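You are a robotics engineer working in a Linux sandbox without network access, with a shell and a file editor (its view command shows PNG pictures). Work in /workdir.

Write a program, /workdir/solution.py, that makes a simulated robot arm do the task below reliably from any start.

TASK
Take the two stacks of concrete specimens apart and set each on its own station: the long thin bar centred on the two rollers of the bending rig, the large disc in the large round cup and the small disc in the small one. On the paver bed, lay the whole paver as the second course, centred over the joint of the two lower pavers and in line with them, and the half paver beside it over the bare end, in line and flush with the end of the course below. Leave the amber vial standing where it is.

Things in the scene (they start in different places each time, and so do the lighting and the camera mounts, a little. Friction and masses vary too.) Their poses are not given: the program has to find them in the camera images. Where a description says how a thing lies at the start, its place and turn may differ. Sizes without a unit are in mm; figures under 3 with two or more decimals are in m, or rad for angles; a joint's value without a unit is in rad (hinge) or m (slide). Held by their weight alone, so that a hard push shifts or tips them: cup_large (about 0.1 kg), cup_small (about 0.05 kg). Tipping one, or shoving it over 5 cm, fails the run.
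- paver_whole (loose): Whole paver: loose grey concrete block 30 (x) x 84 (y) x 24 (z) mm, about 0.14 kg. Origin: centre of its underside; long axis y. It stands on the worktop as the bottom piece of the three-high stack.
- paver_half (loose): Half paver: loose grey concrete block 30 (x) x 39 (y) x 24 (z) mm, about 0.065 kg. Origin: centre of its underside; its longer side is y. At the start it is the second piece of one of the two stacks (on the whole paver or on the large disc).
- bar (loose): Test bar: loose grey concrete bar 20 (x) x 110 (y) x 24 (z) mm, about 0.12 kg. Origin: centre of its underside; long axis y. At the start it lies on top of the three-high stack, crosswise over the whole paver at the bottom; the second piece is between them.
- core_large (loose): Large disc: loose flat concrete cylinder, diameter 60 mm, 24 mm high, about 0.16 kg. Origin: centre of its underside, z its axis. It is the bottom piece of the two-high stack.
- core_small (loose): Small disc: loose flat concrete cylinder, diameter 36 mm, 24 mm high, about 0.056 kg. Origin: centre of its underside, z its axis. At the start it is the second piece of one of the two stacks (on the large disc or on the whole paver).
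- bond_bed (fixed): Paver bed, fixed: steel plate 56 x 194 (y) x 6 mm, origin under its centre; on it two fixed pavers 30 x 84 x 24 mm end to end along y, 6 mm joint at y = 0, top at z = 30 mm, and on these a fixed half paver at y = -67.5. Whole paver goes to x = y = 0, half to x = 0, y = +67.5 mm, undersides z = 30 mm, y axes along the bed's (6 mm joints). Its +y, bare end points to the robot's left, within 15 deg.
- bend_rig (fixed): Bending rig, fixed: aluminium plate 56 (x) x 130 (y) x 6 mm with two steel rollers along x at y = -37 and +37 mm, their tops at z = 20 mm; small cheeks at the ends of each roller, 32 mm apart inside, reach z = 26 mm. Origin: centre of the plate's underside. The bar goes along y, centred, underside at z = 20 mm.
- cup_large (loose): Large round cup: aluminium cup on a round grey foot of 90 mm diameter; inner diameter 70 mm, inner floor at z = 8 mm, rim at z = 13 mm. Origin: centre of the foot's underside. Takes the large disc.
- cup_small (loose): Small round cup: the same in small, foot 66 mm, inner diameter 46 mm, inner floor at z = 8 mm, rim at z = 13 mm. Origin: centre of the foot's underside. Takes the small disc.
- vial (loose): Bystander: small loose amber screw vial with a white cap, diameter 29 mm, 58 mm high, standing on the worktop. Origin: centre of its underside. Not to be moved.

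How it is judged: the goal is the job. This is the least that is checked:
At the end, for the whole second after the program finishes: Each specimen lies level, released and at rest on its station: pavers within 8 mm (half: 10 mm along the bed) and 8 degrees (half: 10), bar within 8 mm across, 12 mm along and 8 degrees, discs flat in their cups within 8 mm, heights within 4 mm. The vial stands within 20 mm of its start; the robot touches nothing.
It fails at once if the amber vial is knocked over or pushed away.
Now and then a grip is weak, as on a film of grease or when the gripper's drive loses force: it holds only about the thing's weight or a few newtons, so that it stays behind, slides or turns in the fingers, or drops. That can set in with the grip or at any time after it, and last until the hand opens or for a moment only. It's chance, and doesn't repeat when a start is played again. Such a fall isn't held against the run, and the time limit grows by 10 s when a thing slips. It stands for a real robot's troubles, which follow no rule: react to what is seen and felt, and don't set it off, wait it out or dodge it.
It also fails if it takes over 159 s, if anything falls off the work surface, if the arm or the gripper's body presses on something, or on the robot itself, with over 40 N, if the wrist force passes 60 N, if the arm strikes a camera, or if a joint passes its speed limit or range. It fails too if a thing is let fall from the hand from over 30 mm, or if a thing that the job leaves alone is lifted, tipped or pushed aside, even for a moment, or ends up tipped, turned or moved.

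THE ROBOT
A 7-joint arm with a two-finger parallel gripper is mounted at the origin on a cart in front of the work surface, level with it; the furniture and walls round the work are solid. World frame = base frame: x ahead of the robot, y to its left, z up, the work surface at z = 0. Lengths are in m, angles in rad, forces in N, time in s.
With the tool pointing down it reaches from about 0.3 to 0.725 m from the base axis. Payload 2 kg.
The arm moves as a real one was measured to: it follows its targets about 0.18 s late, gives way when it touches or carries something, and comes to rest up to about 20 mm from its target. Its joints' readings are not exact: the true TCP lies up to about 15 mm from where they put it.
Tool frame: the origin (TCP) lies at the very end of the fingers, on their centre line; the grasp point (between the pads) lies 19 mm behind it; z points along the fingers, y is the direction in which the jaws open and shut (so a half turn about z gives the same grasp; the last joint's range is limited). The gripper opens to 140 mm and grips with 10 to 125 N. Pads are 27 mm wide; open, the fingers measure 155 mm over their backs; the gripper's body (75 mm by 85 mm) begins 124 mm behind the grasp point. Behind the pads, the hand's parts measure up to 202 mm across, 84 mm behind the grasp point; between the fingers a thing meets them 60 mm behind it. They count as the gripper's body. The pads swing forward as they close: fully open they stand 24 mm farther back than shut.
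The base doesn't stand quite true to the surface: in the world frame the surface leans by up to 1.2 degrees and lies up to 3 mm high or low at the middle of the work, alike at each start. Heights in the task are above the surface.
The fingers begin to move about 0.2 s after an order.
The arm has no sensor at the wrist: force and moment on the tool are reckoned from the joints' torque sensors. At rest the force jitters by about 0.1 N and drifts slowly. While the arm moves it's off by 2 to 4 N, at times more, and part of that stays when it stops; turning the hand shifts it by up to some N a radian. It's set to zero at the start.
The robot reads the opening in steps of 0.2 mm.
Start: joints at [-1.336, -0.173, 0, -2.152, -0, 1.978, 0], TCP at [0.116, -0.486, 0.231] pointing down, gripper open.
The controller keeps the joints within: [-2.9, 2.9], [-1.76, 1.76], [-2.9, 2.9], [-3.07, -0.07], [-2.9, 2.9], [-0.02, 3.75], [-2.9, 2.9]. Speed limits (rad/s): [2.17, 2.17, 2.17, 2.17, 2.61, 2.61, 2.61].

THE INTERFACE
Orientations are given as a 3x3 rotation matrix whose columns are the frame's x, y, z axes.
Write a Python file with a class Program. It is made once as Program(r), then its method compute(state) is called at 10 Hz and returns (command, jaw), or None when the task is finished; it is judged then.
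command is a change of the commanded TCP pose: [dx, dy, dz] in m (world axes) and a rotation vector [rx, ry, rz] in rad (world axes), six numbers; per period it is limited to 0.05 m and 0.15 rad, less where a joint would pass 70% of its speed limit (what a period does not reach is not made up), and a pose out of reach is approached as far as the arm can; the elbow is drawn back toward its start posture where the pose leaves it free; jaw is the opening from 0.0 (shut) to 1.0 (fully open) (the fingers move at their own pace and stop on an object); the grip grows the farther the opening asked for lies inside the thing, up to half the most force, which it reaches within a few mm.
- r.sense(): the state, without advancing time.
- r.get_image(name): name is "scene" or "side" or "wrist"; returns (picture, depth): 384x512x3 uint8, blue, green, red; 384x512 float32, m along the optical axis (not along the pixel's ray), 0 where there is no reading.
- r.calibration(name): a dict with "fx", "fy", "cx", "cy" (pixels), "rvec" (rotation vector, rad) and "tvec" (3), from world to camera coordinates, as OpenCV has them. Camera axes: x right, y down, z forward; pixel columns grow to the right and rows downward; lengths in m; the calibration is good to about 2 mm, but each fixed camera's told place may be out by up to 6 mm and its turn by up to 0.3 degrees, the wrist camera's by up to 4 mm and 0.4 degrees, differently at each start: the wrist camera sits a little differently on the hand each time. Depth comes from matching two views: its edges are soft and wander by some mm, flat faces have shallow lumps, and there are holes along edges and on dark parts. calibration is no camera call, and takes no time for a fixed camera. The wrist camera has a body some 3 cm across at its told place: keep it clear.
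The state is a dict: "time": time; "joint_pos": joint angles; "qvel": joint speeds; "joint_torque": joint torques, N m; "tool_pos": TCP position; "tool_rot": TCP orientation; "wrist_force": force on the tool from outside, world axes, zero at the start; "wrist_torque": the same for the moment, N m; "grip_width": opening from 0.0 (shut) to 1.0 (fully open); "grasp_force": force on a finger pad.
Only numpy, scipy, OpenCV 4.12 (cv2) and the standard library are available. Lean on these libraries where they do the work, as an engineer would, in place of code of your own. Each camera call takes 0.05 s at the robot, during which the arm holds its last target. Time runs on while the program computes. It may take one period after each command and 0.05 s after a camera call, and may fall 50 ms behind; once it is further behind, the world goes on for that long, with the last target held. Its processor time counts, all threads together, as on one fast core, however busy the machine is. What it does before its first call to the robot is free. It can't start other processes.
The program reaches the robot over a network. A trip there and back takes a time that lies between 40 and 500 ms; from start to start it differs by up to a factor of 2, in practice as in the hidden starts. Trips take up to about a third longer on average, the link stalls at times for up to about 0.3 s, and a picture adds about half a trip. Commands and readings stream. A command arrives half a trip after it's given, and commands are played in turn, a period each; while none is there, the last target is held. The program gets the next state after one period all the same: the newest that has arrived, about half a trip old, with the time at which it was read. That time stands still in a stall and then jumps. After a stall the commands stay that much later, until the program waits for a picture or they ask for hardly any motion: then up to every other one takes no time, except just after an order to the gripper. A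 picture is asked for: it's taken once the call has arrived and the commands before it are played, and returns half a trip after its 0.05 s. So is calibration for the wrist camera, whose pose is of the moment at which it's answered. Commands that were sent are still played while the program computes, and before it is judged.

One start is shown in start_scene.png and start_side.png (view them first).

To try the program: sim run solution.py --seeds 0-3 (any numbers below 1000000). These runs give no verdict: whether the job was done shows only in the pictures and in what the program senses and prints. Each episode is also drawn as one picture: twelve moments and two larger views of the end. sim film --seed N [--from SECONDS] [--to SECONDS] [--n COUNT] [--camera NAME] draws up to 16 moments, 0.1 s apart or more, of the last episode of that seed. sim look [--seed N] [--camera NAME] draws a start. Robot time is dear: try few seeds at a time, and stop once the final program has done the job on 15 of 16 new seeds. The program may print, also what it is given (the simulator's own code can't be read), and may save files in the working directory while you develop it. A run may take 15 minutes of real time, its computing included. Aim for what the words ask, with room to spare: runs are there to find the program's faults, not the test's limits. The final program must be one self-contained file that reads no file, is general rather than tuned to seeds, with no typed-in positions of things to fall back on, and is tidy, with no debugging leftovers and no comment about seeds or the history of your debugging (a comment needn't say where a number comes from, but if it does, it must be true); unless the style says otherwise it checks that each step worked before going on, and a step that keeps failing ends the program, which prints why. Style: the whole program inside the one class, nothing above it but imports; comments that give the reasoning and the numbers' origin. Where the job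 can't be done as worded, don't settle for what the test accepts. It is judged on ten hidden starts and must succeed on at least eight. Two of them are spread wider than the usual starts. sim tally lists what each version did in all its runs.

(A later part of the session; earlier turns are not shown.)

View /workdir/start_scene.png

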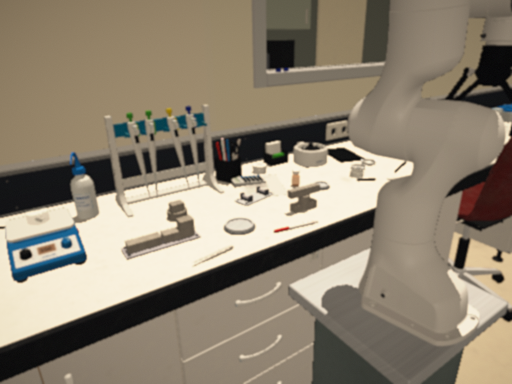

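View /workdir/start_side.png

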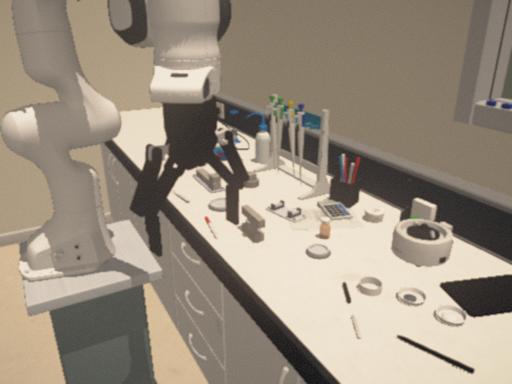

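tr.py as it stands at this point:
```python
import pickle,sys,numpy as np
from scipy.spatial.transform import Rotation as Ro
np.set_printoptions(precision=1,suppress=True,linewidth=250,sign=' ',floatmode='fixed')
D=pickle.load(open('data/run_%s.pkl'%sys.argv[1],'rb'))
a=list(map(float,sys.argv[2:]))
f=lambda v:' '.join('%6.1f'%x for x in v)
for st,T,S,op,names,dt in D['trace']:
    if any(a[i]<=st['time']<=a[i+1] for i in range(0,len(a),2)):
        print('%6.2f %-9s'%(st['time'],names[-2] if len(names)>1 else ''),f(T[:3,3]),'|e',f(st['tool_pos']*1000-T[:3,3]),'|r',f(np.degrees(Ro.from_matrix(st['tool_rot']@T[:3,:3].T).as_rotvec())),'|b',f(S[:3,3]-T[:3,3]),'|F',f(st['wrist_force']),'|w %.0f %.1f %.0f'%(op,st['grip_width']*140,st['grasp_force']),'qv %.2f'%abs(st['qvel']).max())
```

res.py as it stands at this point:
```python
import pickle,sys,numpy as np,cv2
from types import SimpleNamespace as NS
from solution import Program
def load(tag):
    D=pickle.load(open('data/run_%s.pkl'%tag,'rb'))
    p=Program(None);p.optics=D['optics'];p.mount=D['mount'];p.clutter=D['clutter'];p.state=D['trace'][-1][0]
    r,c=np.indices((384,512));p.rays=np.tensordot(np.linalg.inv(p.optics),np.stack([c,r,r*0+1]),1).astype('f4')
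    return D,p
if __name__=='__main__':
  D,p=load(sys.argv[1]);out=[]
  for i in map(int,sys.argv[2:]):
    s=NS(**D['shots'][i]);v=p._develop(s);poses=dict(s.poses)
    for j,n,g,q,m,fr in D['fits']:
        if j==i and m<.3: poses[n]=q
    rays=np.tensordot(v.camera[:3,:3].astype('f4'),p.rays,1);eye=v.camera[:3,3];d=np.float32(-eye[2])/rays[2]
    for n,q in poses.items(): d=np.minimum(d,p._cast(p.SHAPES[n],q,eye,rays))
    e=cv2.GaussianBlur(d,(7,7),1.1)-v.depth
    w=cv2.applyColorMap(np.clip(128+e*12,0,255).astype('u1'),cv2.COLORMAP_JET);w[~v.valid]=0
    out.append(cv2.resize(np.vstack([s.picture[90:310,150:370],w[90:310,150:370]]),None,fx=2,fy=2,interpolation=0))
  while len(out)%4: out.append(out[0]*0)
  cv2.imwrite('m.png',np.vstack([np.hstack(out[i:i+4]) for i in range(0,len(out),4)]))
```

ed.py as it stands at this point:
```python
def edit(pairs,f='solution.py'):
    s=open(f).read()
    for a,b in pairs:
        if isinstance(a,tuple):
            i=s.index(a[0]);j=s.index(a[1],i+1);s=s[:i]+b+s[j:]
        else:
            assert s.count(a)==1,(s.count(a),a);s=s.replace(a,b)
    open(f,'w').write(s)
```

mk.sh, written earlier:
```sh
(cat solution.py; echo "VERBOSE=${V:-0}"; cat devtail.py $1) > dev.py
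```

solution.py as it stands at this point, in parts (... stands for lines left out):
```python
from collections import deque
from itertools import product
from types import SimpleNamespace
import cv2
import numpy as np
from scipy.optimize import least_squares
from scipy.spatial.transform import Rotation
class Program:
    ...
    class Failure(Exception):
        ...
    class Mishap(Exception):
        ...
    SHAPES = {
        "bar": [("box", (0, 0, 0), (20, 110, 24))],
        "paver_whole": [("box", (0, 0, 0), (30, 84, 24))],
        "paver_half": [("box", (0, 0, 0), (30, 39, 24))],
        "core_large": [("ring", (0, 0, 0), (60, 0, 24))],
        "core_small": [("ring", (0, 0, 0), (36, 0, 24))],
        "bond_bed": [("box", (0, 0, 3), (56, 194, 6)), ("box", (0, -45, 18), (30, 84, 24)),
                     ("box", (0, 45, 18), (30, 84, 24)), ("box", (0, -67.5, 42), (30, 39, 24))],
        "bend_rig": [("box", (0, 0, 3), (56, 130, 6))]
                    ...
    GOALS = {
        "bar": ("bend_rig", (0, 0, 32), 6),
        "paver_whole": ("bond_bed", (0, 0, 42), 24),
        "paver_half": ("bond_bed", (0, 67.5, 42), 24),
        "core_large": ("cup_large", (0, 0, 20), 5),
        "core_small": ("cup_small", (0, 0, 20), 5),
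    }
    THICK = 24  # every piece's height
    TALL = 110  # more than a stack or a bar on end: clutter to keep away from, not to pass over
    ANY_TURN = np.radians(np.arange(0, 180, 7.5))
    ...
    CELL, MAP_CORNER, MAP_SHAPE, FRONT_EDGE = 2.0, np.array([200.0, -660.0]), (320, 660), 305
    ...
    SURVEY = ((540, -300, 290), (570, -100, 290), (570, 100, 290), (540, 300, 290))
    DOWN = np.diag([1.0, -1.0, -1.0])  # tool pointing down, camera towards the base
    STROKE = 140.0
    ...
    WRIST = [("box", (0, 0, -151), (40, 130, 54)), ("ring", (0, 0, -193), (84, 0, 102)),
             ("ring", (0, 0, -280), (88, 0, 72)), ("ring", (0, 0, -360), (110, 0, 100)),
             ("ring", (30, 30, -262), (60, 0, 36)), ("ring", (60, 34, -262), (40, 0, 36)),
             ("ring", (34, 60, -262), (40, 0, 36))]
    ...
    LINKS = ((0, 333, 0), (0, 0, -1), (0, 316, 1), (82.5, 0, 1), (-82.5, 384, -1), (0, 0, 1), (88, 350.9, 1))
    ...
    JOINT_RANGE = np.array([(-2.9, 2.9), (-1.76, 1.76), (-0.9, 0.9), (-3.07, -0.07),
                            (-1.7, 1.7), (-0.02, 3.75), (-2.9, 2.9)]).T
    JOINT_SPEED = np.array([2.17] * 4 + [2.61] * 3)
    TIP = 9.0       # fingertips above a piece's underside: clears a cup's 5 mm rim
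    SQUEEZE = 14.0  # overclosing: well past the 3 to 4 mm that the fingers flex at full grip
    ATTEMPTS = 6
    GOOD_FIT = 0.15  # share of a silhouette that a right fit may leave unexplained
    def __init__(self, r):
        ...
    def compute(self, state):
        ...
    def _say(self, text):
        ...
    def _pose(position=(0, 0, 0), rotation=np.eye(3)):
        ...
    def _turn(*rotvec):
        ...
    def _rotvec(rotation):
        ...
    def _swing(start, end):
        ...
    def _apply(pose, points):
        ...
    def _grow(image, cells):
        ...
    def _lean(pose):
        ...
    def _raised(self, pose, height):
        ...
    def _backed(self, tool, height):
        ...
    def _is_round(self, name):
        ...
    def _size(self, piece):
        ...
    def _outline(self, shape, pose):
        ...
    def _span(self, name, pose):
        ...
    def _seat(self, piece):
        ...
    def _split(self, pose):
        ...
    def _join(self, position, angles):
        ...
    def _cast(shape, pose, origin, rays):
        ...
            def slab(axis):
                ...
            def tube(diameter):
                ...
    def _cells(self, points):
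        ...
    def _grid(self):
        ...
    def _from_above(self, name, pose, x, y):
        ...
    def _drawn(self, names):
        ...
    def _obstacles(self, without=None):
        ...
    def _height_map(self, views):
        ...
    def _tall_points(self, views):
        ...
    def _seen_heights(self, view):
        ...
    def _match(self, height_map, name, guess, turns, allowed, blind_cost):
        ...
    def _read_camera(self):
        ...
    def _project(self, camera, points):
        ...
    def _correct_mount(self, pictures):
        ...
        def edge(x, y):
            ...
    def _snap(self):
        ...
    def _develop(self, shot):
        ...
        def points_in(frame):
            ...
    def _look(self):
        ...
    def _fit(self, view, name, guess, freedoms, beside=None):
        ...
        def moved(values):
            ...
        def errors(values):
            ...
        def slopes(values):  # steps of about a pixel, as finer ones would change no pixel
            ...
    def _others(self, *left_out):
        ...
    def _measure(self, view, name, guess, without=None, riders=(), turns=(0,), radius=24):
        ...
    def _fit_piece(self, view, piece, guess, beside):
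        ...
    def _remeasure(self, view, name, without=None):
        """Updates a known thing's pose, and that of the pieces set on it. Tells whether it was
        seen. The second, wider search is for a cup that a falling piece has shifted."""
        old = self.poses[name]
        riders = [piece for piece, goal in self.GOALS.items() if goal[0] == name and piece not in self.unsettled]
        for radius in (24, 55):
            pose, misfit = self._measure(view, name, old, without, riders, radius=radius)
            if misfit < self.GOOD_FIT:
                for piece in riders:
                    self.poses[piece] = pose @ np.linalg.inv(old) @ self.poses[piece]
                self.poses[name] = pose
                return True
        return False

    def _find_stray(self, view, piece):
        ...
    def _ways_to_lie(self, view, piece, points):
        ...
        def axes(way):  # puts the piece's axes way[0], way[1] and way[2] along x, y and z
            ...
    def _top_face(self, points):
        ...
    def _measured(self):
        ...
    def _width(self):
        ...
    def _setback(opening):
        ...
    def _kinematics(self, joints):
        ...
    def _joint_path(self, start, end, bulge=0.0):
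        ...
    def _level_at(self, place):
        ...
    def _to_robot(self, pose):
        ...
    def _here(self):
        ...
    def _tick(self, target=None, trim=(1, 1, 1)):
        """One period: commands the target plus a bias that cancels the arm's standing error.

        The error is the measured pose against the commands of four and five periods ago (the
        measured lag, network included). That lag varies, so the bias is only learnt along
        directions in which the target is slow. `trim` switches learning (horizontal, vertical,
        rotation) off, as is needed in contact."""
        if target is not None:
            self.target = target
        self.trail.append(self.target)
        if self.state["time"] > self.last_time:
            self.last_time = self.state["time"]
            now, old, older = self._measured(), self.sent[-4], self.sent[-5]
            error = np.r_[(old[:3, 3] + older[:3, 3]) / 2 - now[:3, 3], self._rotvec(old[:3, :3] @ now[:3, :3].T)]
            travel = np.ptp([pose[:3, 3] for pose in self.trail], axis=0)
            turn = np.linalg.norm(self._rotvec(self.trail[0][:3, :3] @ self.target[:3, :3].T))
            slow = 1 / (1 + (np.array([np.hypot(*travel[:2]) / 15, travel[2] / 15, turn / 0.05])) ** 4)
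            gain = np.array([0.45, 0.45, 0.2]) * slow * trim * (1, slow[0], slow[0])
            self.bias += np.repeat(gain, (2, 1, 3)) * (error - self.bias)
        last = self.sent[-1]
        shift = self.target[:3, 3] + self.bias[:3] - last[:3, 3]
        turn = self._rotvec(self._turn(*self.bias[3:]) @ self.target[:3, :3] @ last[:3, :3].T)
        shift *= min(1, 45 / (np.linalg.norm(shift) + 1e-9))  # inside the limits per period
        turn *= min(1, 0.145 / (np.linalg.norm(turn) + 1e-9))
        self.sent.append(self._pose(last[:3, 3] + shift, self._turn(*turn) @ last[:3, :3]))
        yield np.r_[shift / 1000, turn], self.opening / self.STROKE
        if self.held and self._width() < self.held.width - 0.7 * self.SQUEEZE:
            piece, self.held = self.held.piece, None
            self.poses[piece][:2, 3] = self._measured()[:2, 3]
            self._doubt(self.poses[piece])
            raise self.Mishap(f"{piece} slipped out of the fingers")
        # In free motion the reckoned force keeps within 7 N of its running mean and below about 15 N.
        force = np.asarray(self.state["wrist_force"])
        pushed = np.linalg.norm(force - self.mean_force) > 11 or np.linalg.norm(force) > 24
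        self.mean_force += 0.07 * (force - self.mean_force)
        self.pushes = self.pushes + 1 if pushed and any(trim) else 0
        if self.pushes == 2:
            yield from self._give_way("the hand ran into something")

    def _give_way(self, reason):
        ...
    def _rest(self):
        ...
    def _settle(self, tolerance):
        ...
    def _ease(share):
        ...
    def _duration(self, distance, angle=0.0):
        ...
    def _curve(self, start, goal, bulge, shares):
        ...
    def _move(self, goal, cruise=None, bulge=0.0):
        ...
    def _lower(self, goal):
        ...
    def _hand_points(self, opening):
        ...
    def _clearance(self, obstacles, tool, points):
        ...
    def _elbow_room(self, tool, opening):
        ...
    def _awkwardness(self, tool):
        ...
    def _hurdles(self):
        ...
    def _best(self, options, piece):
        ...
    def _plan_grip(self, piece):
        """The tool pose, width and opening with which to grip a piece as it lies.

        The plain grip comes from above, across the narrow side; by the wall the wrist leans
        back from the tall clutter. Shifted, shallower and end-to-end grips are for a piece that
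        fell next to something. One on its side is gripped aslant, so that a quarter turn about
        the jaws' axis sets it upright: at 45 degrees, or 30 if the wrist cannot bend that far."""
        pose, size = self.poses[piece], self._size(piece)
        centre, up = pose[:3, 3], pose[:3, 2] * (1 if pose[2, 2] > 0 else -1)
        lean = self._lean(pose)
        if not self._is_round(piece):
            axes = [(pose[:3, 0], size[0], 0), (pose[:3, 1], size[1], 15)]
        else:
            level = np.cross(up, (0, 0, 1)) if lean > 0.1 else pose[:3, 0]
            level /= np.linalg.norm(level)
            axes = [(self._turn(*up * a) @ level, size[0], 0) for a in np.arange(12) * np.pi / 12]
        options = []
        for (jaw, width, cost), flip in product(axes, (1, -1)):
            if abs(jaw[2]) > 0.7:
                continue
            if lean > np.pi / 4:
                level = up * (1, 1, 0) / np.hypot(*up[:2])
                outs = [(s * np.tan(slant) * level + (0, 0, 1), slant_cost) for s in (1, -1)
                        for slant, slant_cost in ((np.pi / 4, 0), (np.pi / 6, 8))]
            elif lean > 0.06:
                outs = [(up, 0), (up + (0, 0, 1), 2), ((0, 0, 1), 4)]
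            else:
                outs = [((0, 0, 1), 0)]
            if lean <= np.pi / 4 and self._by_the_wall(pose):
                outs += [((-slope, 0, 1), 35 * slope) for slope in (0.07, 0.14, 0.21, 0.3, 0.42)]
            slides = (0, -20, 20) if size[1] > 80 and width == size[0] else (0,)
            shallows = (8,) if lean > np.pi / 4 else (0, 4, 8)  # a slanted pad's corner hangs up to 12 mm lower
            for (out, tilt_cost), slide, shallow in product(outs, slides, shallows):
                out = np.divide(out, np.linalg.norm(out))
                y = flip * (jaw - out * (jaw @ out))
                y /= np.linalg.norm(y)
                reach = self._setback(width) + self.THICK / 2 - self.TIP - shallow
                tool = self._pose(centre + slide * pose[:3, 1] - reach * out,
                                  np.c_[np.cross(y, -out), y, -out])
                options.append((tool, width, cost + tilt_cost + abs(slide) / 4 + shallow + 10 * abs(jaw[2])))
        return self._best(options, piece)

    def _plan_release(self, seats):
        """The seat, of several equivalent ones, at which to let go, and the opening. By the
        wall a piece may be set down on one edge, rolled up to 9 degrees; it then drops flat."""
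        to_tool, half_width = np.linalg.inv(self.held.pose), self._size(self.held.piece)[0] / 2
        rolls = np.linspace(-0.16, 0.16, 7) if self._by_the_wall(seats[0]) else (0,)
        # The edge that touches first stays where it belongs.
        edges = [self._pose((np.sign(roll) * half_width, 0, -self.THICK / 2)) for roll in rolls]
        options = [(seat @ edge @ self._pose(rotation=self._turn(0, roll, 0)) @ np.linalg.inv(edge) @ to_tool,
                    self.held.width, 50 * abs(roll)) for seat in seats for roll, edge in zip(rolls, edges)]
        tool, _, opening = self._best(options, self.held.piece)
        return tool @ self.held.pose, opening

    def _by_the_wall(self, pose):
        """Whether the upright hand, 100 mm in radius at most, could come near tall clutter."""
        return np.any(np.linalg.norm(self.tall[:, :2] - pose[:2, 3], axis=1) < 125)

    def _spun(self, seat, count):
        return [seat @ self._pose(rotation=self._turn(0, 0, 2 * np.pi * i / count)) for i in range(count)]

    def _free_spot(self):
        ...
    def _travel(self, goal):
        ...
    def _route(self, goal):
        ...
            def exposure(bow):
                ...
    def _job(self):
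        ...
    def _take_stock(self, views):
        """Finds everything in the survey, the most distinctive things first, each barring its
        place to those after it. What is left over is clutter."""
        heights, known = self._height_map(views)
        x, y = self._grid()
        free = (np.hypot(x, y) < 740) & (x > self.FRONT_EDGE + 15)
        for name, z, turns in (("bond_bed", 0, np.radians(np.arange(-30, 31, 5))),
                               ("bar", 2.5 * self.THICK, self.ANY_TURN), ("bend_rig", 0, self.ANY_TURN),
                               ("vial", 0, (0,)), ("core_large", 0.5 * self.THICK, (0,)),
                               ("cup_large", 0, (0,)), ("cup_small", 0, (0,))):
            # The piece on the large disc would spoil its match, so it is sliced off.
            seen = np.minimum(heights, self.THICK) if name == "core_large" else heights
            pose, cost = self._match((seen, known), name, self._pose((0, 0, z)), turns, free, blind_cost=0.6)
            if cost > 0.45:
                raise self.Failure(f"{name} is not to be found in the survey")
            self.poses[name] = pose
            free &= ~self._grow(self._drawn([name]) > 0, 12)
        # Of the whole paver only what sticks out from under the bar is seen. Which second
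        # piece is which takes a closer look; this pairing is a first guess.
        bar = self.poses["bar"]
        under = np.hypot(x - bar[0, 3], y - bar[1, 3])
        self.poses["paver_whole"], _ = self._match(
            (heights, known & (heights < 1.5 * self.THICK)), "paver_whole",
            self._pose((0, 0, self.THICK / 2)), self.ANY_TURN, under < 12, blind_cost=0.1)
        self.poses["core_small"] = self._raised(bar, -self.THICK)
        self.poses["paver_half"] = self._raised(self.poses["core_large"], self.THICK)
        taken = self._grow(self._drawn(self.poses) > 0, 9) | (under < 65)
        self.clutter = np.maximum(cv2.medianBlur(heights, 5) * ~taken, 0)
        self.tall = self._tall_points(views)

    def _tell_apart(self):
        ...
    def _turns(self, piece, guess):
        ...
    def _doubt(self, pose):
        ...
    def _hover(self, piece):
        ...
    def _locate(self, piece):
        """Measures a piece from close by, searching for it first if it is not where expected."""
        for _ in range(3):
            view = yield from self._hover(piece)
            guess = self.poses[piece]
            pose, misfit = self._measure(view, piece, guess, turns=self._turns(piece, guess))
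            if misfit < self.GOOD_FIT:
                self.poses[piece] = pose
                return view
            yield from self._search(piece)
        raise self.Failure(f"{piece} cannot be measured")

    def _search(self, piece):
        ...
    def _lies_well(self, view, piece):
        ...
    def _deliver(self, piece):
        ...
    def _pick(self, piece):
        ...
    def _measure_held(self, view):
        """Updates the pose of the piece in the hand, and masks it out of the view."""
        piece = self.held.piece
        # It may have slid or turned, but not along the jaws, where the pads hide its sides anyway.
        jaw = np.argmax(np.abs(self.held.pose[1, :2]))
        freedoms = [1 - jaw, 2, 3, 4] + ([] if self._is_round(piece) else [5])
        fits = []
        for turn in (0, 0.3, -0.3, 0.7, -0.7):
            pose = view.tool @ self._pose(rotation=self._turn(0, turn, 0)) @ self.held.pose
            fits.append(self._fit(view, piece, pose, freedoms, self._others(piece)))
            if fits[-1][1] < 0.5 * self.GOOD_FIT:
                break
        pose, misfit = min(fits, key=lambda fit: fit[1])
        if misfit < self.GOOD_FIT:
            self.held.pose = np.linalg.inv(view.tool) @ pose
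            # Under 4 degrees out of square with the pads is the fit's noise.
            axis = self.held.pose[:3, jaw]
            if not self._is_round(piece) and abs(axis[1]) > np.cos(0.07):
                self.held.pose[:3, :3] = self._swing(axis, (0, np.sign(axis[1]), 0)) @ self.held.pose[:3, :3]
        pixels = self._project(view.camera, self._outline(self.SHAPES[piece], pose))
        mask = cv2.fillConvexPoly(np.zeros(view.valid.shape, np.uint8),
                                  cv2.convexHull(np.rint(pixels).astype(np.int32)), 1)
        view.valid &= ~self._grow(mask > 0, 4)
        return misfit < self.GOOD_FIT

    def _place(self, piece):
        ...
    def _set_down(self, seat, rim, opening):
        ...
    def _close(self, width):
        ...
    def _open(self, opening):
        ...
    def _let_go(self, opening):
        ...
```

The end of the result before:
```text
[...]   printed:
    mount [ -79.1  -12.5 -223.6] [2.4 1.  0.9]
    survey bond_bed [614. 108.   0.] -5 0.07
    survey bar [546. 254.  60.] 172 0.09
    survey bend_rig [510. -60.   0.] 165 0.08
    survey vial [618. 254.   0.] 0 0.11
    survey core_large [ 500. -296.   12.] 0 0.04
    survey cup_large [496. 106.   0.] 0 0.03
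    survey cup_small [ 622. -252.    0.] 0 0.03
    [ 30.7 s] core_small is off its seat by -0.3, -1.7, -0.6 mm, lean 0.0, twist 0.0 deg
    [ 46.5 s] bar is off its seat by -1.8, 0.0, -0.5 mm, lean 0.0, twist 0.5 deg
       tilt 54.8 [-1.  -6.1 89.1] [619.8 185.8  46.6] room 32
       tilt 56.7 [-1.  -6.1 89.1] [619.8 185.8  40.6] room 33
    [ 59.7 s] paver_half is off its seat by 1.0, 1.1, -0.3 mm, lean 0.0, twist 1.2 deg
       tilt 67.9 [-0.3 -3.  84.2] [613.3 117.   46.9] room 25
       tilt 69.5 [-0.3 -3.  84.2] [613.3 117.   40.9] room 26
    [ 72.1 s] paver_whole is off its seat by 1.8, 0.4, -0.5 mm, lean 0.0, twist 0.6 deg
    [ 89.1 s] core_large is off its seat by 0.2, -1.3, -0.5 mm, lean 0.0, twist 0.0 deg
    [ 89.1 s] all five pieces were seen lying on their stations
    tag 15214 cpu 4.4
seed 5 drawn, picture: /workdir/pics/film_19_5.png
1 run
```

```bash
cd /workdir; python3 tr.py 13895 79.7 84 | awk 'NR%2==0' | cut -c1-7,18-; cat > tb.py <<'E'
import pickle,sys,collections,numpy as np
for t in sys.argv[1:]:
    tr=pickle.load(open('data/run_%s.pkl'%t,'rb'))['trace'];c=collections.Counter();seq=[]
    for a,b in zip(tr,tr[1:]):
        n=[x for x in a[4] if x not in('_tick','_job','_deliver','_look','_locate')];k='.'.join(n);d=b[0]['time']-a[0]['time']
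        if d>.2: c['pic+cpu']+=d-.1;d=.1
        c[k]+=d
    print(t,', '.join('%s %.1f'%kv for kv in c.most_common()))
E
python3 tb.py 13895 15636 15214
```

```text
 79.80  594.6  -39.5   76.9 |e   -1.8   -0.7   -1.0 |r   -0.2   -0.2   -0.2 |b    9.0    0.8    5.0 |F   -6.0   -5.9   -1.3 |w 16 28.2 60 qv 0.10
 80.00  594.7  -39.6   73.8 |e   -0.0   -0.6    0.8 |r   -0.2   -0.1   -0.1 |b    8.2    1.0    5.0 |F   -6.0   -5.8   -0.5 |w 16 25.8 75 qv 0.05
 80.20  595.0  -39.6   66.9 |e    1.1    0.3    9.1 |r   -0.1   -0.2   -0.0 |b    7.7    0.6    5.0 |F   -5.9   -5.9   -0.8 |w 16 25.8 75 qv 0.04
 80.40  595.3  -39.6   59.1 |e    0.2    0.9   15.5 |r   -0.0   -0.1   -0.0 |b    7.6    0.3    5.0 |F   -5.1   -5.7    0.1 |w 16 25.8 75 qv 0.04
 80.60  595.5  -39.7   53.7 |e   -2.7    0.6   14.8 |r   -0.0    0.5    0.1 |b    8.8    0.2    5.0 |F   -4.9   -6.6    0.3 |w 16 25.8 75 qv 0.07
 80.79  595.5  -39.7   52.9 |e   -4.9    0.6    7.9 |r    0.1    1.0    0.1 |b   11.0   -0.0    5.0 |F   -3.6   -7.6   -0.8 |w 16 25.8 75 qv 0.08
 80.99  595.5  -39.7   52.9 |e   -4.5    0.4    1.4 |r    0.1    1.1    0.1 |b   12.1   -0.2    5.2 |F   -4.6   -6.3   -1.7 |w 16 25.8 75 qv 0.06
 81.19  595.5  -39.7   52.9 |e   -3.1    0.4   -0.8 |r    0.1    1.1    0.1 |b   13.1   -0.3    5.6 |F   -3.6   -6.7   -2.0 |w 16 25.8 75 qv 0.03
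 81.39  595.5  -39.7   52.9 |e   -1.0    0.3    0.1 |r    0.1    0.9    0.1 |b   13.0   -0.4    5.2 |F   -4.0   -6.1   -2.3 |w 16 25.8 75 qv 0.03
 81.60  595.5  -39.7   52.0 |e    0.8    0.2    1.8 |r    0.1    0.6    0.1 |b   12.5   -0.5    5.0 |F   -3.4   -6.3   -2.2 |w 16 25.8 75 qv 0.03
 81.80  595.7  -39.7   47.8 |e    1.8    0.1    5.9 |r    0.1    0.4    0.0 |b   11.6   -0.5    5.0 |F   -4.3   -6.4   -2.4 |w 16 25.8 75 qv 0.03
 81.99  595.7  -39.7   46.9 |e    2.4    0.1    6.1 |r    0.1    0.3    0.0 |b   10.6   -0.5    5.0 |F   -4.3   -6.3   -2.3 |w 16 25.8 75 qv 0.03
 82.20  595.7  -39.7   46.9 |e    3.2    0.1    5.4 |r    0.1    0.2    0.0 |b    9.4   -0.6    5.0 |F   -4.2   -5.1    0.2 |w 16 25.8 75 qv 0.02
 82.40  595.7  -39.7   46.9 |e    3.4    0.1    5.4 |r    0.2    0.1   -0.0 |b    8.2   -0.6    1.4 |F   -4.1   -4.8    0.2 |w 16 25.8 75 qv 0.02
 82.59  595.7  -39.7   46.9 |e    3.4    0.0    5.4 |r    0.2    0.1   -0.0 |b    7.1   -0.6    0.1 |F   -4.2   -4.8    0.5 |w 16 25.8 75 qv 0.02
 82.80  595.7  -39.7   46.9 |e    3.7    0.0    5.3 |r    0.2   -0.0   -0.0 |b    5.7   -0.6   -1.7 |F   -5.3   -4.7    3.7 |w 16 25.8 75 qv 0.02
 83.00  595.7  -39.7   46.9 |e    4.1   -0.0    5.2 |r    0.2   -0.1   -0.0 |b    4.2   -0.6   -3.8 |F   -5.8   -4.4    4.8 |w 16 25.8 76 qv 0.02
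 83.20  595.5  -39.7   57.4 |e    4.7   -0.1   -5.4 |r    0.2   -0.3   -0.0 |b    3.0   -0.6   -4.7 |F   -6.1   -4.2    7.4 |w 16 25.8 76 qv 0.02
 83.39  594.5  -39.5   81.3 |e    6.2   -0.2  -29.2 |r    0.2   -0.4    0.0 |b    0.9   -0.5   -5.0 |F   -5.8   -4.0    6.9 |w 16 25.8 76 qv 0.01
 83.60  594.2  -39.5   86.9 |e    6.5   -0.4  -34.2 |r    0.2   -0.4   -0.0 |b   -0.6   -0.5   -4.9 |F   -3.2   -4.9   -1.7 |w 16 25.8 75 qv 0.01
 83.80  590.5  -39.9   93.8 |e    9.8    0.7  -34.4 |r    0.3   -0.5    0.0 |b   -2.9   -0.6   -4.8 |F   -2.9   -5.1   -5.0 |w 16 25.8 75 qv 0.16
 84.00  585.2  -40.7   93.5 |e   14.1    2.5  -20.9 |r    0.5   -0.6    0.1 |b   -4.3   -1.2   -3.9 |F   -2.3   -8.1   -2.4 |w 16 25.8 75 qv 0.12
13895 _place._travel._move 18.4, pic+cpu 15.7, _place._set_down._lower._lower 12.6, _place._set_down._settle 10.3, _hover._travel._move 7.9, _pick._lower._lower 6.7, _hover._snap._snap._rest 6.0, _place._snap._snap._rest 5.0, _move 4.7, _pick._settle 4.1, _snap._snap._rest 3.9, _pick._close 2.9, _place._set_down._move 2.8, _place._set_down._let_go._move 2.5, _tell_apart._hover._travel._move 2.5, _place._set_down._let_go._open 2.5, _pick._move 2.2, _tell_apart._hover._snap._snap._rest 0.7
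15636 _place._travel._move 14.6, _place._set_down._settle 13.2, pic+cpu 12.6, _place._set_down._lower._lower 8.7, _pick._lower._lower 7.7, _hover._travel._move 7.1, _hover._snap._snap._rest 5.8, _pick._settle 5.4, _move 4.8, _snap._snap._rest 3.7, _place._snap._snap._rest 3.1, _place._set_down._let_go._open 2.7, _pick._close 2.5, _place._set_down._let_go._move 2.5, _pick._move 2.0, _tell_apart._hover._travel._move 1.9, _place._set_down._move 1.7, _pick._travel._move 1.5, _tell_apart._hover._snap._snap._rest 0.4
15214 pic+cpu 12.5, _place._travel._move 9.8, _pick._lower._lower 7.2, _place._set_down._settle 7.2, _place._set_down._lower._lower 6.8, _hover._travel._move 6.3, _hover._snap._snap._rest 6.1, _move 4.9, _pick._settle 4.8, _snap._snap._rest 4.0, _place._snap._snap._rest 3.1, _pick._close 2.7, _place._set_down._let_go._open 2.6, _tell_apart._hover._travel._move 2.5, _place._set_down._let_go._move 2.4, _pick._move 2.0, _place._set_down._move 1.7, _pick._travel._move 1.2, _tell_apart._hover._snap._snap._rest 1.0
```

```bash
cd /workdir; cat > marg.py <<'E'
from res import *
for tag in sys.argv[1:]:
    D,p=load(tag);V=[p._develop(NS(**D['shots'][i])) for i in range(4)];m=p._match;o=[]
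    def g(hm,n,guess,turns,al,blind_cost):
        q,c=m(hm,n,guess,turns,al,blind_cost)
        if blind_cost>.3:
            x,y=p._grid();q2,c2=m(hm,n,guess,turns,al&(np.hypot(x-q[0,3],y-q[1,3])>80),blind_cost);o.append('%s %.2f/%.2f(%d,%d)'%(n,c,c2,*q2[:2,3]))
        return q,c
    p._match=g;p._take_stock(V);print(tag,*o)
    H,K=p._height_map(V);w=cv2.applyColorMap(np.clip(H/80*255,0,255).astype('u1'),cv2.COLORMAP_TURBO);w[~K]=0;w[p._cells(p.tall)]=255
    cv2.imwrite('m.png',cv2.resize(w,None,fx=2,fy=2,interpolation=0))
E
python3 marg.py 15636 15214 13895; sh mk.sh; sim run dev.py --seeds 10-13 | grep -v 'survey\|WEAK'
```

View /workdir/m.png

```text
15636 bond_bed 0.04/0.45(598,156) bar 0.20/0.66(322,658) bend_rig 0.08/0.51(544,-374) vial 0.13/0.55(558,88) core_large 0.06/0.32(720,-110) cup_large 0.02/0.43(636,232) cup_small 0.03/0.37(530,-490)
15214 bond_bed 0.07/0.42(618,188) bar 0.09/0.66(322,658) bend_rig 0.08/0.48(496,106) vial 0.11/0.55(718,-64) core_large 0.04/0.32(722,-108) cup_large 0.03/0.43(622,-240) cup_small 0.03/0.35(528,-488)
13895 bond_bed 0.08/0.45(604,30) bar 0.28/0.67(322,658) bend_rig 0.07/0.48(490,252) vial 0.20/0.54(722,14) core_large 0.05/0.32(722,-118) cup_large 0.02/0.46(392,-450) cup_small 0.02/0.41(530,-490)
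seed 10: ran (93.24 s, 3.39 s of it while the program computed)
  peaks (forces smoothed over 0.04 s; joint_speed as a share of its limit): {'wrist_N': 12.05, 'joint_speed': 0.59}
  printed:
    mount [ -84.1  -16.3 -223.6] [-2.6 -2.8  0.9]
    [ 26.9 s] core_small is off its seat by 1.1, -0.3, -0.1 mm, lean 0.0, twist 0.0 deg
       held bar [-0.6  0.  -3.3] [-0.7 -0.   2.6] lean 0.1 F 68
    [ 40.5 s] bar is off its seat by 0.9, -0.1, 0.0 mm, lean 0.0, twist 0.7 deg
       tilt 50.3 [ -1.   -6.  -98.7] [620.1 188.   45.6] room 33
       tilt 54.1 [ -1.   -6.  -98.7] [620.1 188.   39.6] room 34
    [ 56.8 s] paver_half is off its seat by -0.5, 0.4, 0.1 mm, lean 0.0, twist 0.2 deg
       65.6 shot 15 fit bond_bed [610.7 122.2   0. ] yaw -9.1 lean 0.0 misfit 0.196 moved [2.7 0.2 0. ]
       65.6 shot 15 fit bond_bed [610.7 122.2   0. ] yaw -9.1 lean 0.0 misfit 0.196 moved [2.7 0.2 0. ]
    [ 65.6 s] bond_bed is not seen clearly
       tilt 68.5 [ -0.1  -3.1 -98.6] [609.6 120.5  44. ] room 28
       tilt 72.1 [ -0.1  -3.1 -98.6] [609.6 120.5  38. ] room 28
    [ 76.1 s] paver_whole is off its seat by -2.4, -1.2, -0.0 mm, lean 0.0, twist 0.6 deg
    [ 91.7 s] core_large is off its seat by 2.0, -1.1, -0.1 mm, lean 0.0, twist 0.0 deg
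    [ 91.7 s] all five pieces were seen lying on their stations
    tag 23975 cpu 4.3
seed 11: ran (94.01 s, 3.32 s of it while the program computed)
  peaks (forces smoothed over 0.04 s; joint_speed as a share of its limit): {'wrist_N': 10.71, 'joint_speed': 0.49}
  printed:
    mount [ -85.1  -11.9 -223.6] [-3.6  1.6  0.9]
    [ 29.5 s] core_small is off its seat by -1.8, -1.2, -0.3 mm, lean 0.0, twist 0.0 deg
    [ 44.5 s] bar is off its seat by -1.0, 0.2, -0.1 mm, lean 0.0, twist 0.3 deg
    [ 60.6 s] paver_half is off its seat by -0.2, -1.0, 0.0 mm, lean 0.0, twist 1.2 deg
    [ 78.1 s] paver_whole is off its seat by -1.0, -0.6, 0.0 mm, lean 0.0, twist 0.0 deg
    [ 92.5 s] core_large is off its seat by 2.0, -0.3, -0.1 mm, lean 0.0, twist 0.0 deg
    [ 92.5 s] all five pieces were seen lying on their stations
    tag 20592 cpu 4.1
seed 12: ran (108.22 s, 3.83 s of it while the program computed)
  peaks (forces smoothed over 0.04 s; joint_speed as a share of its limit): {'wrist_N': 9.47, 'joint_speed': 0.59}
  printed:
    mount [ -80.7  -14.1 -219.4] [ 0.8 -0.6  5. ]
       tilt 25.7 [  0.2  -3.1 -98. ] [602.9 136.9  44.7] room 34
       tilt 29.4 [  0.2  -3.1 -98. ] [602.9 136.9  38.7] room 34
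    [ 33.3 s] paver_half is off its seat by -1.9, -1.2, -0.4 mm, lean 0.0, twist 1.2 deg
       FORCE 39.3 [-10.    0.5  19.3] ['_move', '_tick', '_tick'] [420.9 -76.3  64.4] tag 14185
    [ 40.2 s] bar slipped out of the fingers
       43.3 shot 9 fit paver_whole [424.  -89.   48.4] yaw 11.1 lean 10.4 misfit 1.243 moved [-8.  17.  36.4]
       43.3 shot 9 fit paver_whole [419.2 -63.6  51. ] yaw 8.7 lean 18.6 misfit 0.891 moved [ -0.8 -11.6  39. ]
       43.3 shot 9 fit core_small [ 426.5 -101.5   59.4] yaw 6.8 lean 12.9 misfit 0.688 moved [-3.5  8.5 23.4]
       43.3 shot 9 fit core_small [ 427.1 -108.6   59.1] yaw 7.4 lean 7.5 misfit 0.338 moved [-6.9 17.4 23.1]
    [ 43.3 s] found bar at [421. -73.  60.], leaning 0 deg
    [ 59.5 s] bar is off its seat by -0.7, 0.1, -0.2 mm, lean 0.0, twist 1.0 deg
    [ 74.4 s] core_small is off its seat by 2.7, -0.1, -0.5 mm, lean 0.0, twist 0.0 deg
       83.5 shot 17 fit bond_bed [593.7  69.3   0. ] yaw -8.1 lean 0.0 misfit 0.130 moved [1.7 1.3 0. ]
       92.3 shot 18 fit bond_bed [593.3  69.9   0. ] yaw -8.2 lean 0.0 misfit 0.094 moved [1.3 1.9 0. ]
    [ 92.3 s] paver_whole is off its seat by -0.3, -1.5, -0.3 mm, lean 0.0, twist 0.1 deg
    [106.7 s] core_large is off its seat by 2.1, -0.8, -0.2 mm, lean 0.0, twist 0.0 deg
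    [106.7 s] all five pieces were seen lying on their stations
    tag 14185 cpu 4.6
seed 13: ran (99.32 s, 4.23 s of it while the program computed)
  peaks (forces smoothed over 0.04 s; joint_speed as a share of its limit): {'wrist_N': 9.92, 'joint_speed': 0.57}
  printed:
    mount [ -81.7  -11.3 -221.1] [-0.2  2.2  3.4]
    [ 34.6 s] paver_half is off its seat by -1.7, -1.9, -0.1 mm, lean 0.0, twist 0.3 deg
    [ 50.6 s] bar is off its seat by -0.2, 0.8, 0.1 mm, lean 0.0, twist 0.0 deg
       held core_small [-3.   0.  -1.9] [-2.3 -0.   1. ] lean 0.5 F 67
       tilt 64.0 [  5.   -8.2 120. ] [673.2 219.   22.7] room -0
    [ 68.0 s] core_small is off its seat by -3.0, -1.8, -0.2 mm, lean 0.0, twist 0.0 deg
    [ 83.9 s] paver_whole is off its seat by 4.1, -0.8, -0.2 mm, lean 0.0, twist 1.6 deg
    [ 97.8 s] core_large is off its seat by -0.7, -1.4, -0.1 mm, lean 0.0, twist 0.0 deg
    [ 97.8 s] all five pieces were seen lying on their stations
    tag 14068 cpu 5.1
seed 10 drawn, picture: /workdir/pics/film_23_10.png
seed 11 drawn, picture: /workdir/pics/film_23_11.png
seed 12 drawn, picture: /workdir/pics/film_23_12.png
seed 13 drawn, picture: /workdir/pics/film_23_13.png
4 run
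```

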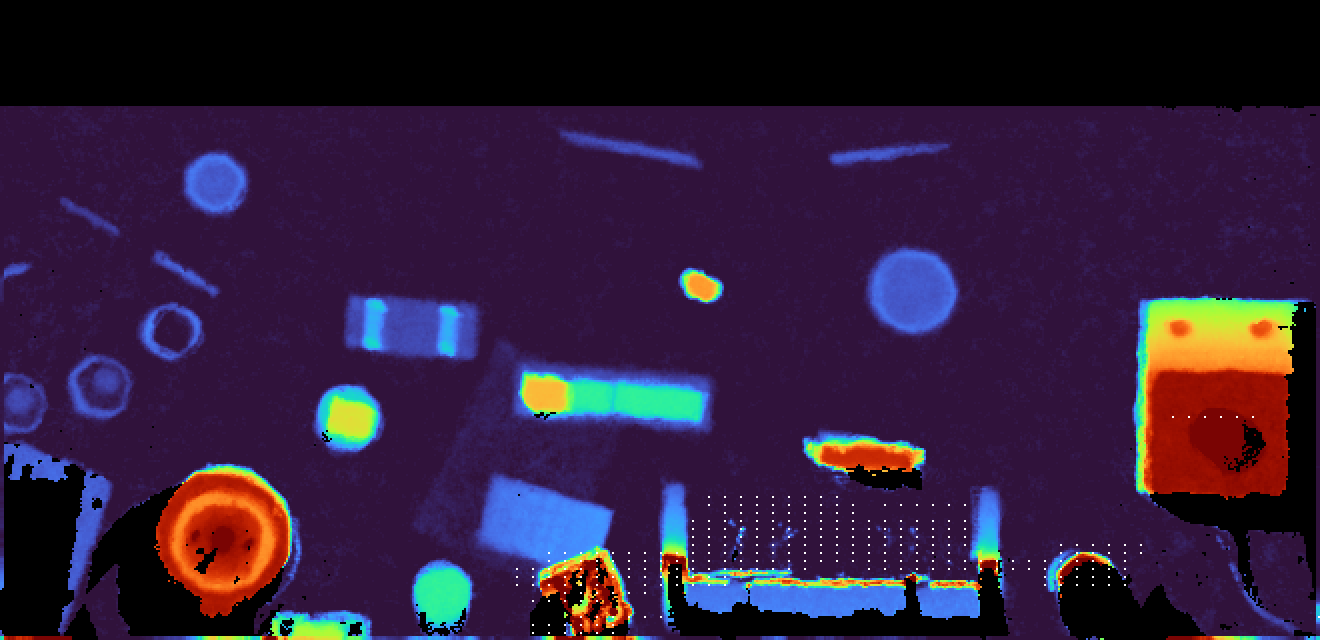

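```bash
cd /workdir; python3 res.py 23975 15 16 17; python3 tr.py 14068 79 84 | awk 'NR%2==0' | cut -c1-7,18-; python3 - <<'E'
from ed import edit
edit([
('''    def _by_the_wall(self, pose):
        """Whether the upright hand, 100 mm in radius at most, could come near tall clutter."""
        return np.any(np.linalg.norm(self.tall[:, :2] - pose[:2, 3], axis=1) < 125)''','''    def _by_the_wall(self, pose, within=125):
        """Whether tall clutter is near; by default, near enough for the upright hand, which is
        100 mm in radius at most, to have to mind it."""
        return np.any(np.linalg.norm(self.tall[:, :2] - pose[:2, 3], axis=1) < within)'''),
(('        options = []\n        for (jaw','    def _plan_release'),'''        # A disc bound for a cup right by the wall is gripped leaning, to arrive leaning back.
        leaning = self._is_round(piece) and self._by_the_wall(self._seat(piece), 55)
        options = []
        for (jaw, width, cost), flip in product(axes, (1, -1)):
            if abs(jaw[2]) > 0.7:
                continue
            # Directions from the piece to the wrist, with their costs.
            outs = [(vertical, 20 * leaning)]
            if lean > np.pi / 4:
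                aside = up * (1, 1, 0) / np.hypot(*up[:2])
                outs = [(vertical + side * np.tan(slant) * aside, slant_cost) for side in (1, -1)
                        for slant, slant_cost in ((np.pi / 4, 0), (np.pi / 6, 8))]
            else:
                if lean > 0.06:
                    outs = [(up, 0), (up + vertical, 2), (vertical, 4)]
                if leaning:
                    outs += [(up + side * 0.3 * np.cross(jaw, up), 0) for side in (1, -1)]
                if self._by_the_wall(pose):
                    outs += [(vertical - (slope, 0, 0), 35 * slope + 20 * leaning)
                             for slope in (0.07, 0.14, 0.21, 0.3, 0.42)]
            slides = (0, -20, 20) if size[1] > 80 and width == size[0] else (0,)
            shallows = (0,) if lean > np.pi / 4 else (0, 4, 8)
            for (out, out_cost), slide, shallow in product(outs, slides, shallows):
                out = out / np.linalg.norm(out)
                y = flip * (jaw - out * (jaw @ out))
                y /= np.linalg.norm(y)
                x = np.cross(y, -out)
                corner = min(13.5 * abs(x @ up), 8)  # how much lower a leaning pad's corner hangs
                reach = self._setback(width) + self.THICK / 2 - self.TIP - corner - shallow
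                tool = self._pose(centre + slide * pose[:3, 1] - reach * out, np.c_[x, y, -out])
                options.append((tool, width, cost + out_cost + abs(slide) / 4 + shallow + 10 * abs(jaw[2])))
        return self._best(options, piece)

'''),
('''        lean = self._lean(pose)
        if not self._is_round(piece):''','''        lean, vertical = self._lean(pose), np.array([0.0, 0, 1])
        if not self._is_round(piece):'''),
('np.cross(up, (0, 0, 1)) if lean > 0.1 else pose[:3, 0]','np.cross(up, vertical) if lean > 0.1 else pose[:3, 0].copy()'),
('''            if misfit < self.GOOD_FIT:
                for piece in riders:''','''            if misfit < self.GOOD_FIT and abs(pose[2, 3] - old[2, 3]) < 4:  # else it is something on top
                for piece in riders:'''),
('''        if self.held and self._width() < self.held.width - 0.7 * self.SQUEEZE:
''','''        if self.held and self._width() < self.held.width - 0.7 * self.SQUEEZE and self.state["grasp_force"] < 5:
'''),
('''        if misfit < self.GOOD_FIT:
            self.held.pose = np.linalg.inv(view.tool) @ pose
''','''        in_hand = np.linalg.inv(view.tool) @ pose
        seen = misfit < self.GOOD_FIT and self._span(piece, in_hand)[0] < 0  # not beyond the fingertips
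        if seen:
            self.held.pose = in_hand
'''),
('''        view.valid &= ~self._grow(mask > 0, 4)
        return misfit < self.GOOD_FIT''','''        view.valid &= ~self._grow(mask > 0, 4)
        return seen'''),
('if cost > 0.45:','if cost > 0.5:  # true matches cost up to 0.3'),
])
E
```

View /workdir/m.png

```text
 79.16  595.3  -14.8   57.0 |e    0.4    0.5   17.5 |r    0.0   -0.1   -0.0 |b    5.7   -4.7    5.2 |F    5.9   -0.3    0.0 |w 16 26.8 63 qv 0.01
 79.34  595.5  -14.8   51.6 |e   -1.2    0.2   19.6 |r    0.0    0.2   -0.1 |b    6.3   -4.7    5.2 |F    4.3   -1.1    0.6 |w 16 26.8 63 qv 0.05
 79.58  595.5  -14.8   50.8 |e   -4.7   -0.2   12.4 |r    0.0    0.9   -0.1 |b    8.6   -4.5    5.2 |F    6.2   -1.8   -0.2 |w 16 26.8 63 qv 0.07
 79.77  595.5  -14.8   50.8 |e   -4.9   -0.4    5.6 |r    0.0    1.1   -0.1 |b   10.2   -4.3    5.2 |F    5.9   -0.9   -0.1 |w 16 26.8 63 qv 0.06
 79.95  595.5  -14.8   50.8 |e   -4.5   -0.4    1.3 |r    0.0    1.2   -0.1 |b   11.5   -4.2    4.1 |F    6.1   -0.4    0.7 |w 16 26.8 63 qv 0.03
 80.17  595.5  -14.8   50.8 |e   -2.6   -0.2    1.0 |r   -0.0    1.1   -0.1 |b   12.3   -4.2    4.3 |F    5.4   -0.7   -0.4 |w 16 26.8 63 qv 0.03
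 80.27  595.5  -14.8   50.8 |e   -1.6   -0.1    1.3 |r   -0.0    1.0   -0.1 |b   12.2   -4.2    3.9 |F    5.2   -0.6   -0.4 |w 16 26.8 63 qv 0.02
 80.56  595.5  -14.9   49.9 |e    0.4   -0.1    1.5 |r   -0.0    0.8   -0.1 |b   12.0   -4.1    3.7 |F    3.7    0.3   -0.0 |w 16 26.8 63 qv 0.02
 80.77  595.7  -14.9   45.8 |e    1.4   -0.1    5.8 |r   -0.1    0.6   -0.1 |b   11.2   -4.1    3.7 |F    3.0   -0.2   -0.0 |w 16 26.8 63 qv 0.02
 80.97  595.7  -14.9   44.8 |e    2.2   -0.2    6.7 |r   -0.1    0.5   -0.1 |b   10.3   -3.9    3.7 |F    3.0   -0.5   -0.1 |w 16 26.8 63 qv 0.02
 81.15  595.7  -14.9   44.8 |e    2.9   -0.2    6.2 |r   -0.1    0.4   -0.1 |b    9.2   -3.8    3.7 |F    4.2   -0.6    0.1 |w 16 26.8 63 qv 0.02
 81.38  595.7  -14.9   44.8 |e    3.4   -0.3    2.7 |r   -0.1    0.4   -0.0 |b    7.9   -3.7    1.3 |F    4.6   -0.6    0.5 |w 16 26.8 63 qv 0.04
 81.56  595.7  -14.9   44.8 |e    3.5   -0.4    0.9 |r   -0.1    0.4   -0.0 |b    7.9   -3.7    1.3 |F    4.6   -0.6    2.0 |w 58 26.8 64 qv 0.01
 81.77  595.7  -14.9   44.8 |e    3.5   -0.4    0.9 |r   -0.1    0.4   -0.0 |b    7.9   -3.7    1.3 |F    5.0   -0.3    1.9 |w 58 26.8 64 qv 0.01
 81.97  595.7  -14.9   44.8 |e    3.5   -0.4    0.9 |r   -0.1    0.4   -0.0 |b    7.9   -3.7    1.3 |F    5.0   -0.4    2.1 |w 58 26.8 64 qv 0.00
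 82.17  595.5  -14.8   50.3 |e    4.2   -0.4   -4.6 |r   -0.1    0.3   -0.0 |b    6.1   -3.6    1.0 |F    5.3   -0.2    1.1 |w 58 57.8 0 qv 0.01
 82.37  594.7  -14.4   77.5 |e    5.2   -0.9  -31.8 |r   -0.2    0.3   -0.0 |b    4.4   -3.5    0.9 |F    5.2   -0.1    1.1 |w 58 58.1 0 qv 0.00
 82.57  594.3  -14.2   89.8 |e    5.6   -1.1  -44.0 |r   -0.2    0.3   -0.0 |b    3.5   -3.3    0.9 |F    5.4   -0.1    1.2 |w 58 58.1 0 qv 0.00
 82.76  594.3  -14.2   89.8 |e    6.0   -1.0  -43.3 |r   -0.2    0.2   -0.0 |b    3.5   -3.3    0.9 |F    5.4   -0.3   -0.3 |w 80 58.1 0 qv 0.03
 82.97  594.3  -14.2   89.8 |e    9.1   -0.8  -25.7 |r   -0.2   -0.7    0.0 |b    3.5   -3.3    0.9 |F    4.8   -0.7   -1.9 |w 80 58.1 0 qv 0.24
 83.17  594.3  -14.2   89.8 |e    8.4   -0.7   -5.5 |r   -0.3   -1.1    0.0 |b    3.5   -3.3    0.9 |F    5.3   -0.8    0.7 |w 80 58.1 0 qv 0.12
 83.37  592.5  -17.4   89.5 |e    9.9    2.4   -2.0 |r   -0.3   -1.2    0.9 |b   -0.0   -3.0    2.0 |F    5.8   -0.8   -0.9 |w 110 80.0 0 qv 0.01
```

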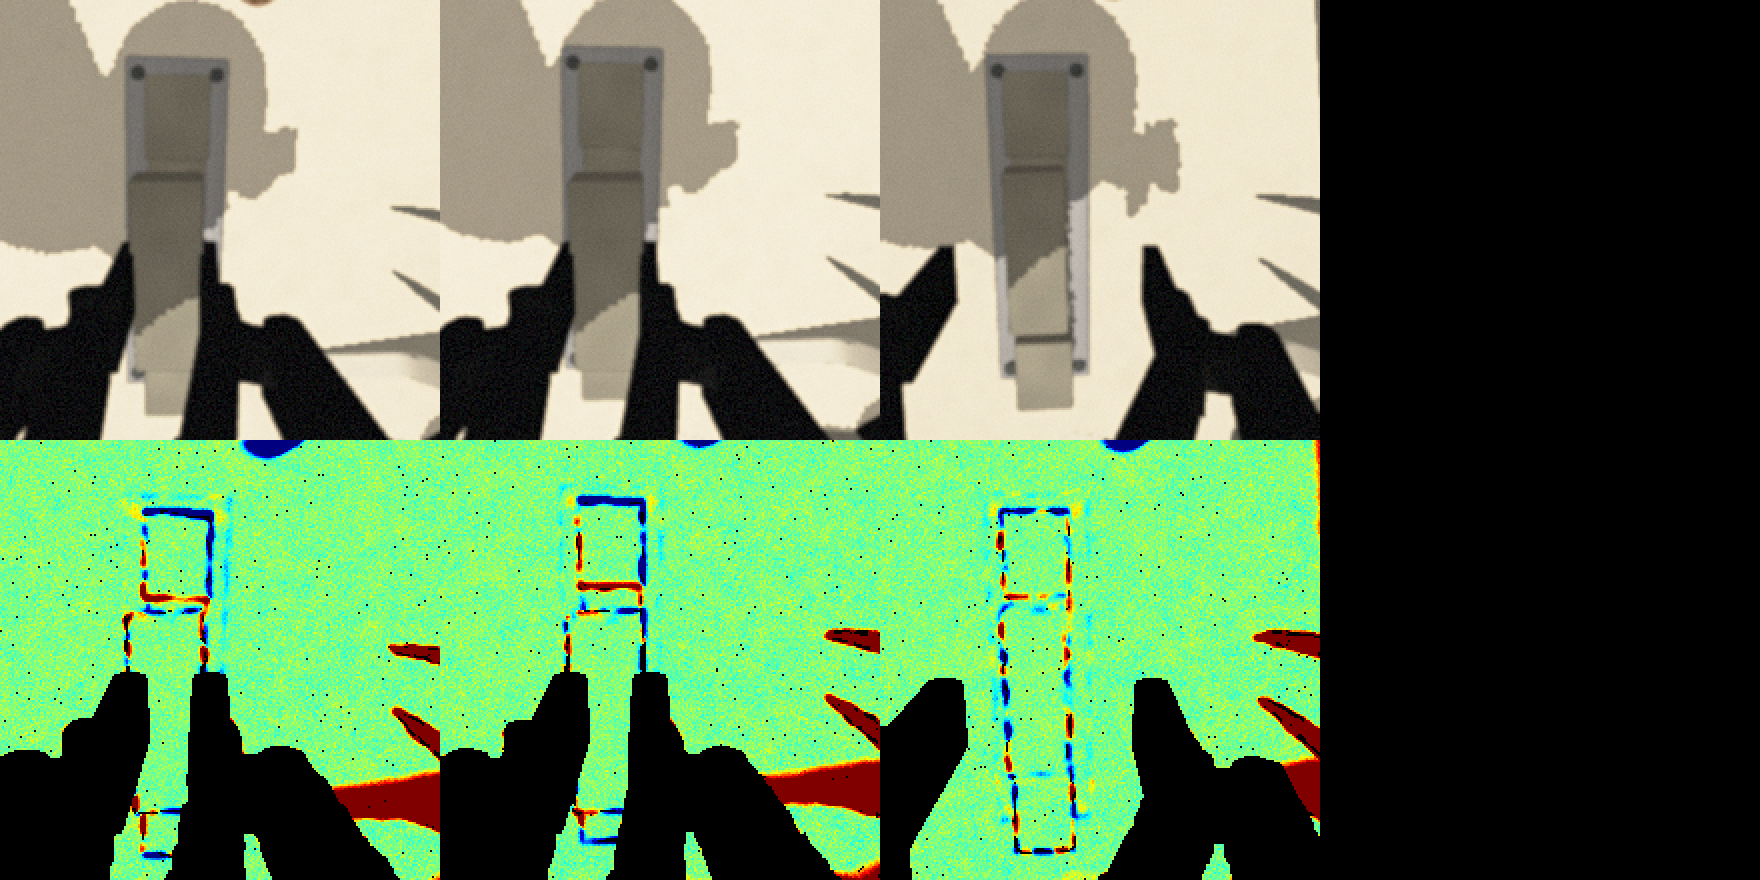

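```bash
cd /workdir; cat > conv.py <<'E'
from res import *
import solution,time
np.set_printoptions(precision=1,suppress=True,linewidth=200)
ls=solution.least_squares
for kw in (dict(),dict(ftol=1e-3,max_nfev=12),dict(ftol=1e-3,max_nfev=12,x_scale=1.),dict(ftol=1e-4,max_nfev=25)):
  print(kw)
  for tag,ix in(('23975',(15,16)),('14185',(17,))):
    D,p=load(tag)
    def f(*a,**k):
        r=ls(*a,**dict(k,**kw));print('[n%d st%d c%.0f]'%(r.nfev,r.status,r.cost),end='');return r
    solution.least_squares=f
    for i in ix:
        s=D['shots'][i];p.poses=dict(s['poses']);p.held=NS(**s['held']);p.unsettled={'paver_whole','core_large'};v=p._develop(NS(**s));p._measure_held(v)
        t=time.process_time();q,m=p._measure(v,'bond_bed',p.poses['bond_bed'],'paver_whole',['paver_half']);print(q[:3,3],'%.1f %.3f %.2f'%(np.degrees(np.arctan2(q[1,0],q[0,0])),m,time.process_time()-t))
E
python3 conv.py; cat > rel.py <<'E'
import pickle,sys,numpy as np
o=[]
for t in sys.argv[1:]:
    tr=pickle.load(open('data/run_%s.pkl'%t,'rb'))['trace']
    for a,b in zip(tr,tr[1:]):
        if '_open' in a[4] and '_set_down' in a[4] and '_open' not in b[4]: o.append(np.hypot(*(a[0]['tool_pos']*1000-a[1][:3,3])[:2]))
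print(np.round(o,1),np.mean(o))
E
python3 rel.py 23975 20592 14185 14068 15214 15636
```

```text
{}
[n8 st0 c834][n5 st2 c6466][610.7 122.2   0. ] -9.1 0.196 0.14
[n8 st0 c676][n8 st0 c2115][610.3 121.7   0. ] -8.6 0.026 0.14
[n8 st0 c794][n8 st0 c4911][593.7  69.3   0. ] -8.1 0.130 0.16
{'ftol': 0.001, 'max_nfev': 12}
[n9 st2 c833][n12 st0 c6462][610.6 122.2   0. ] -9.1 0.198 0.14
[n12 st0 c676][n12 st0 c2115][610.3 121.7   0. ] -8.6 0.026 0.13
[n11 st2 c794][n12 st0 c4911][593.7  69.3   0. ] -8.1 0.130 0.14
{'ftol': 0.001, 'max_nfev': 12, 'x_scale': 1.0}
[n6 st2 c843][n6 st2 c6515][610.4 122.4   0. ] -9.3 0.192 0.14
[n12 st0 c676][n12 st0 c2115][610.3 121.7   0. ] -8.6 0.026 0.13
[n9 st2 c798][n6 st2 c4900][593.7  69.5   0. ] -8.1 0.130 0.13
{'ftol': 0.0001, 'max_nfev': 25}
[n14 st2 c833][n17 st3 c6462][610.6 122.2   0. ] -9.1 0.198 0.15
[n14 st2 c676][n16 st3 c2115][610.3 121.7   0. ] -8.6 0.026 0.13
[n11 st2 c794][n17 st3 c4911][593.7  69.3   0. ] -8.1 0.130 0.16
[1.7 1.1 0.6 1.7 1.9 2.  0.8 0.5 1.1 0.7 1.2 0.9 2.  0.8 1.6 1.9 0.8 3.
 3.7 0.4 0.5 1.6 1.9 2.3 0.5 1.  1.9 1.6 0.6 0.4] 1.3593763741970641
```

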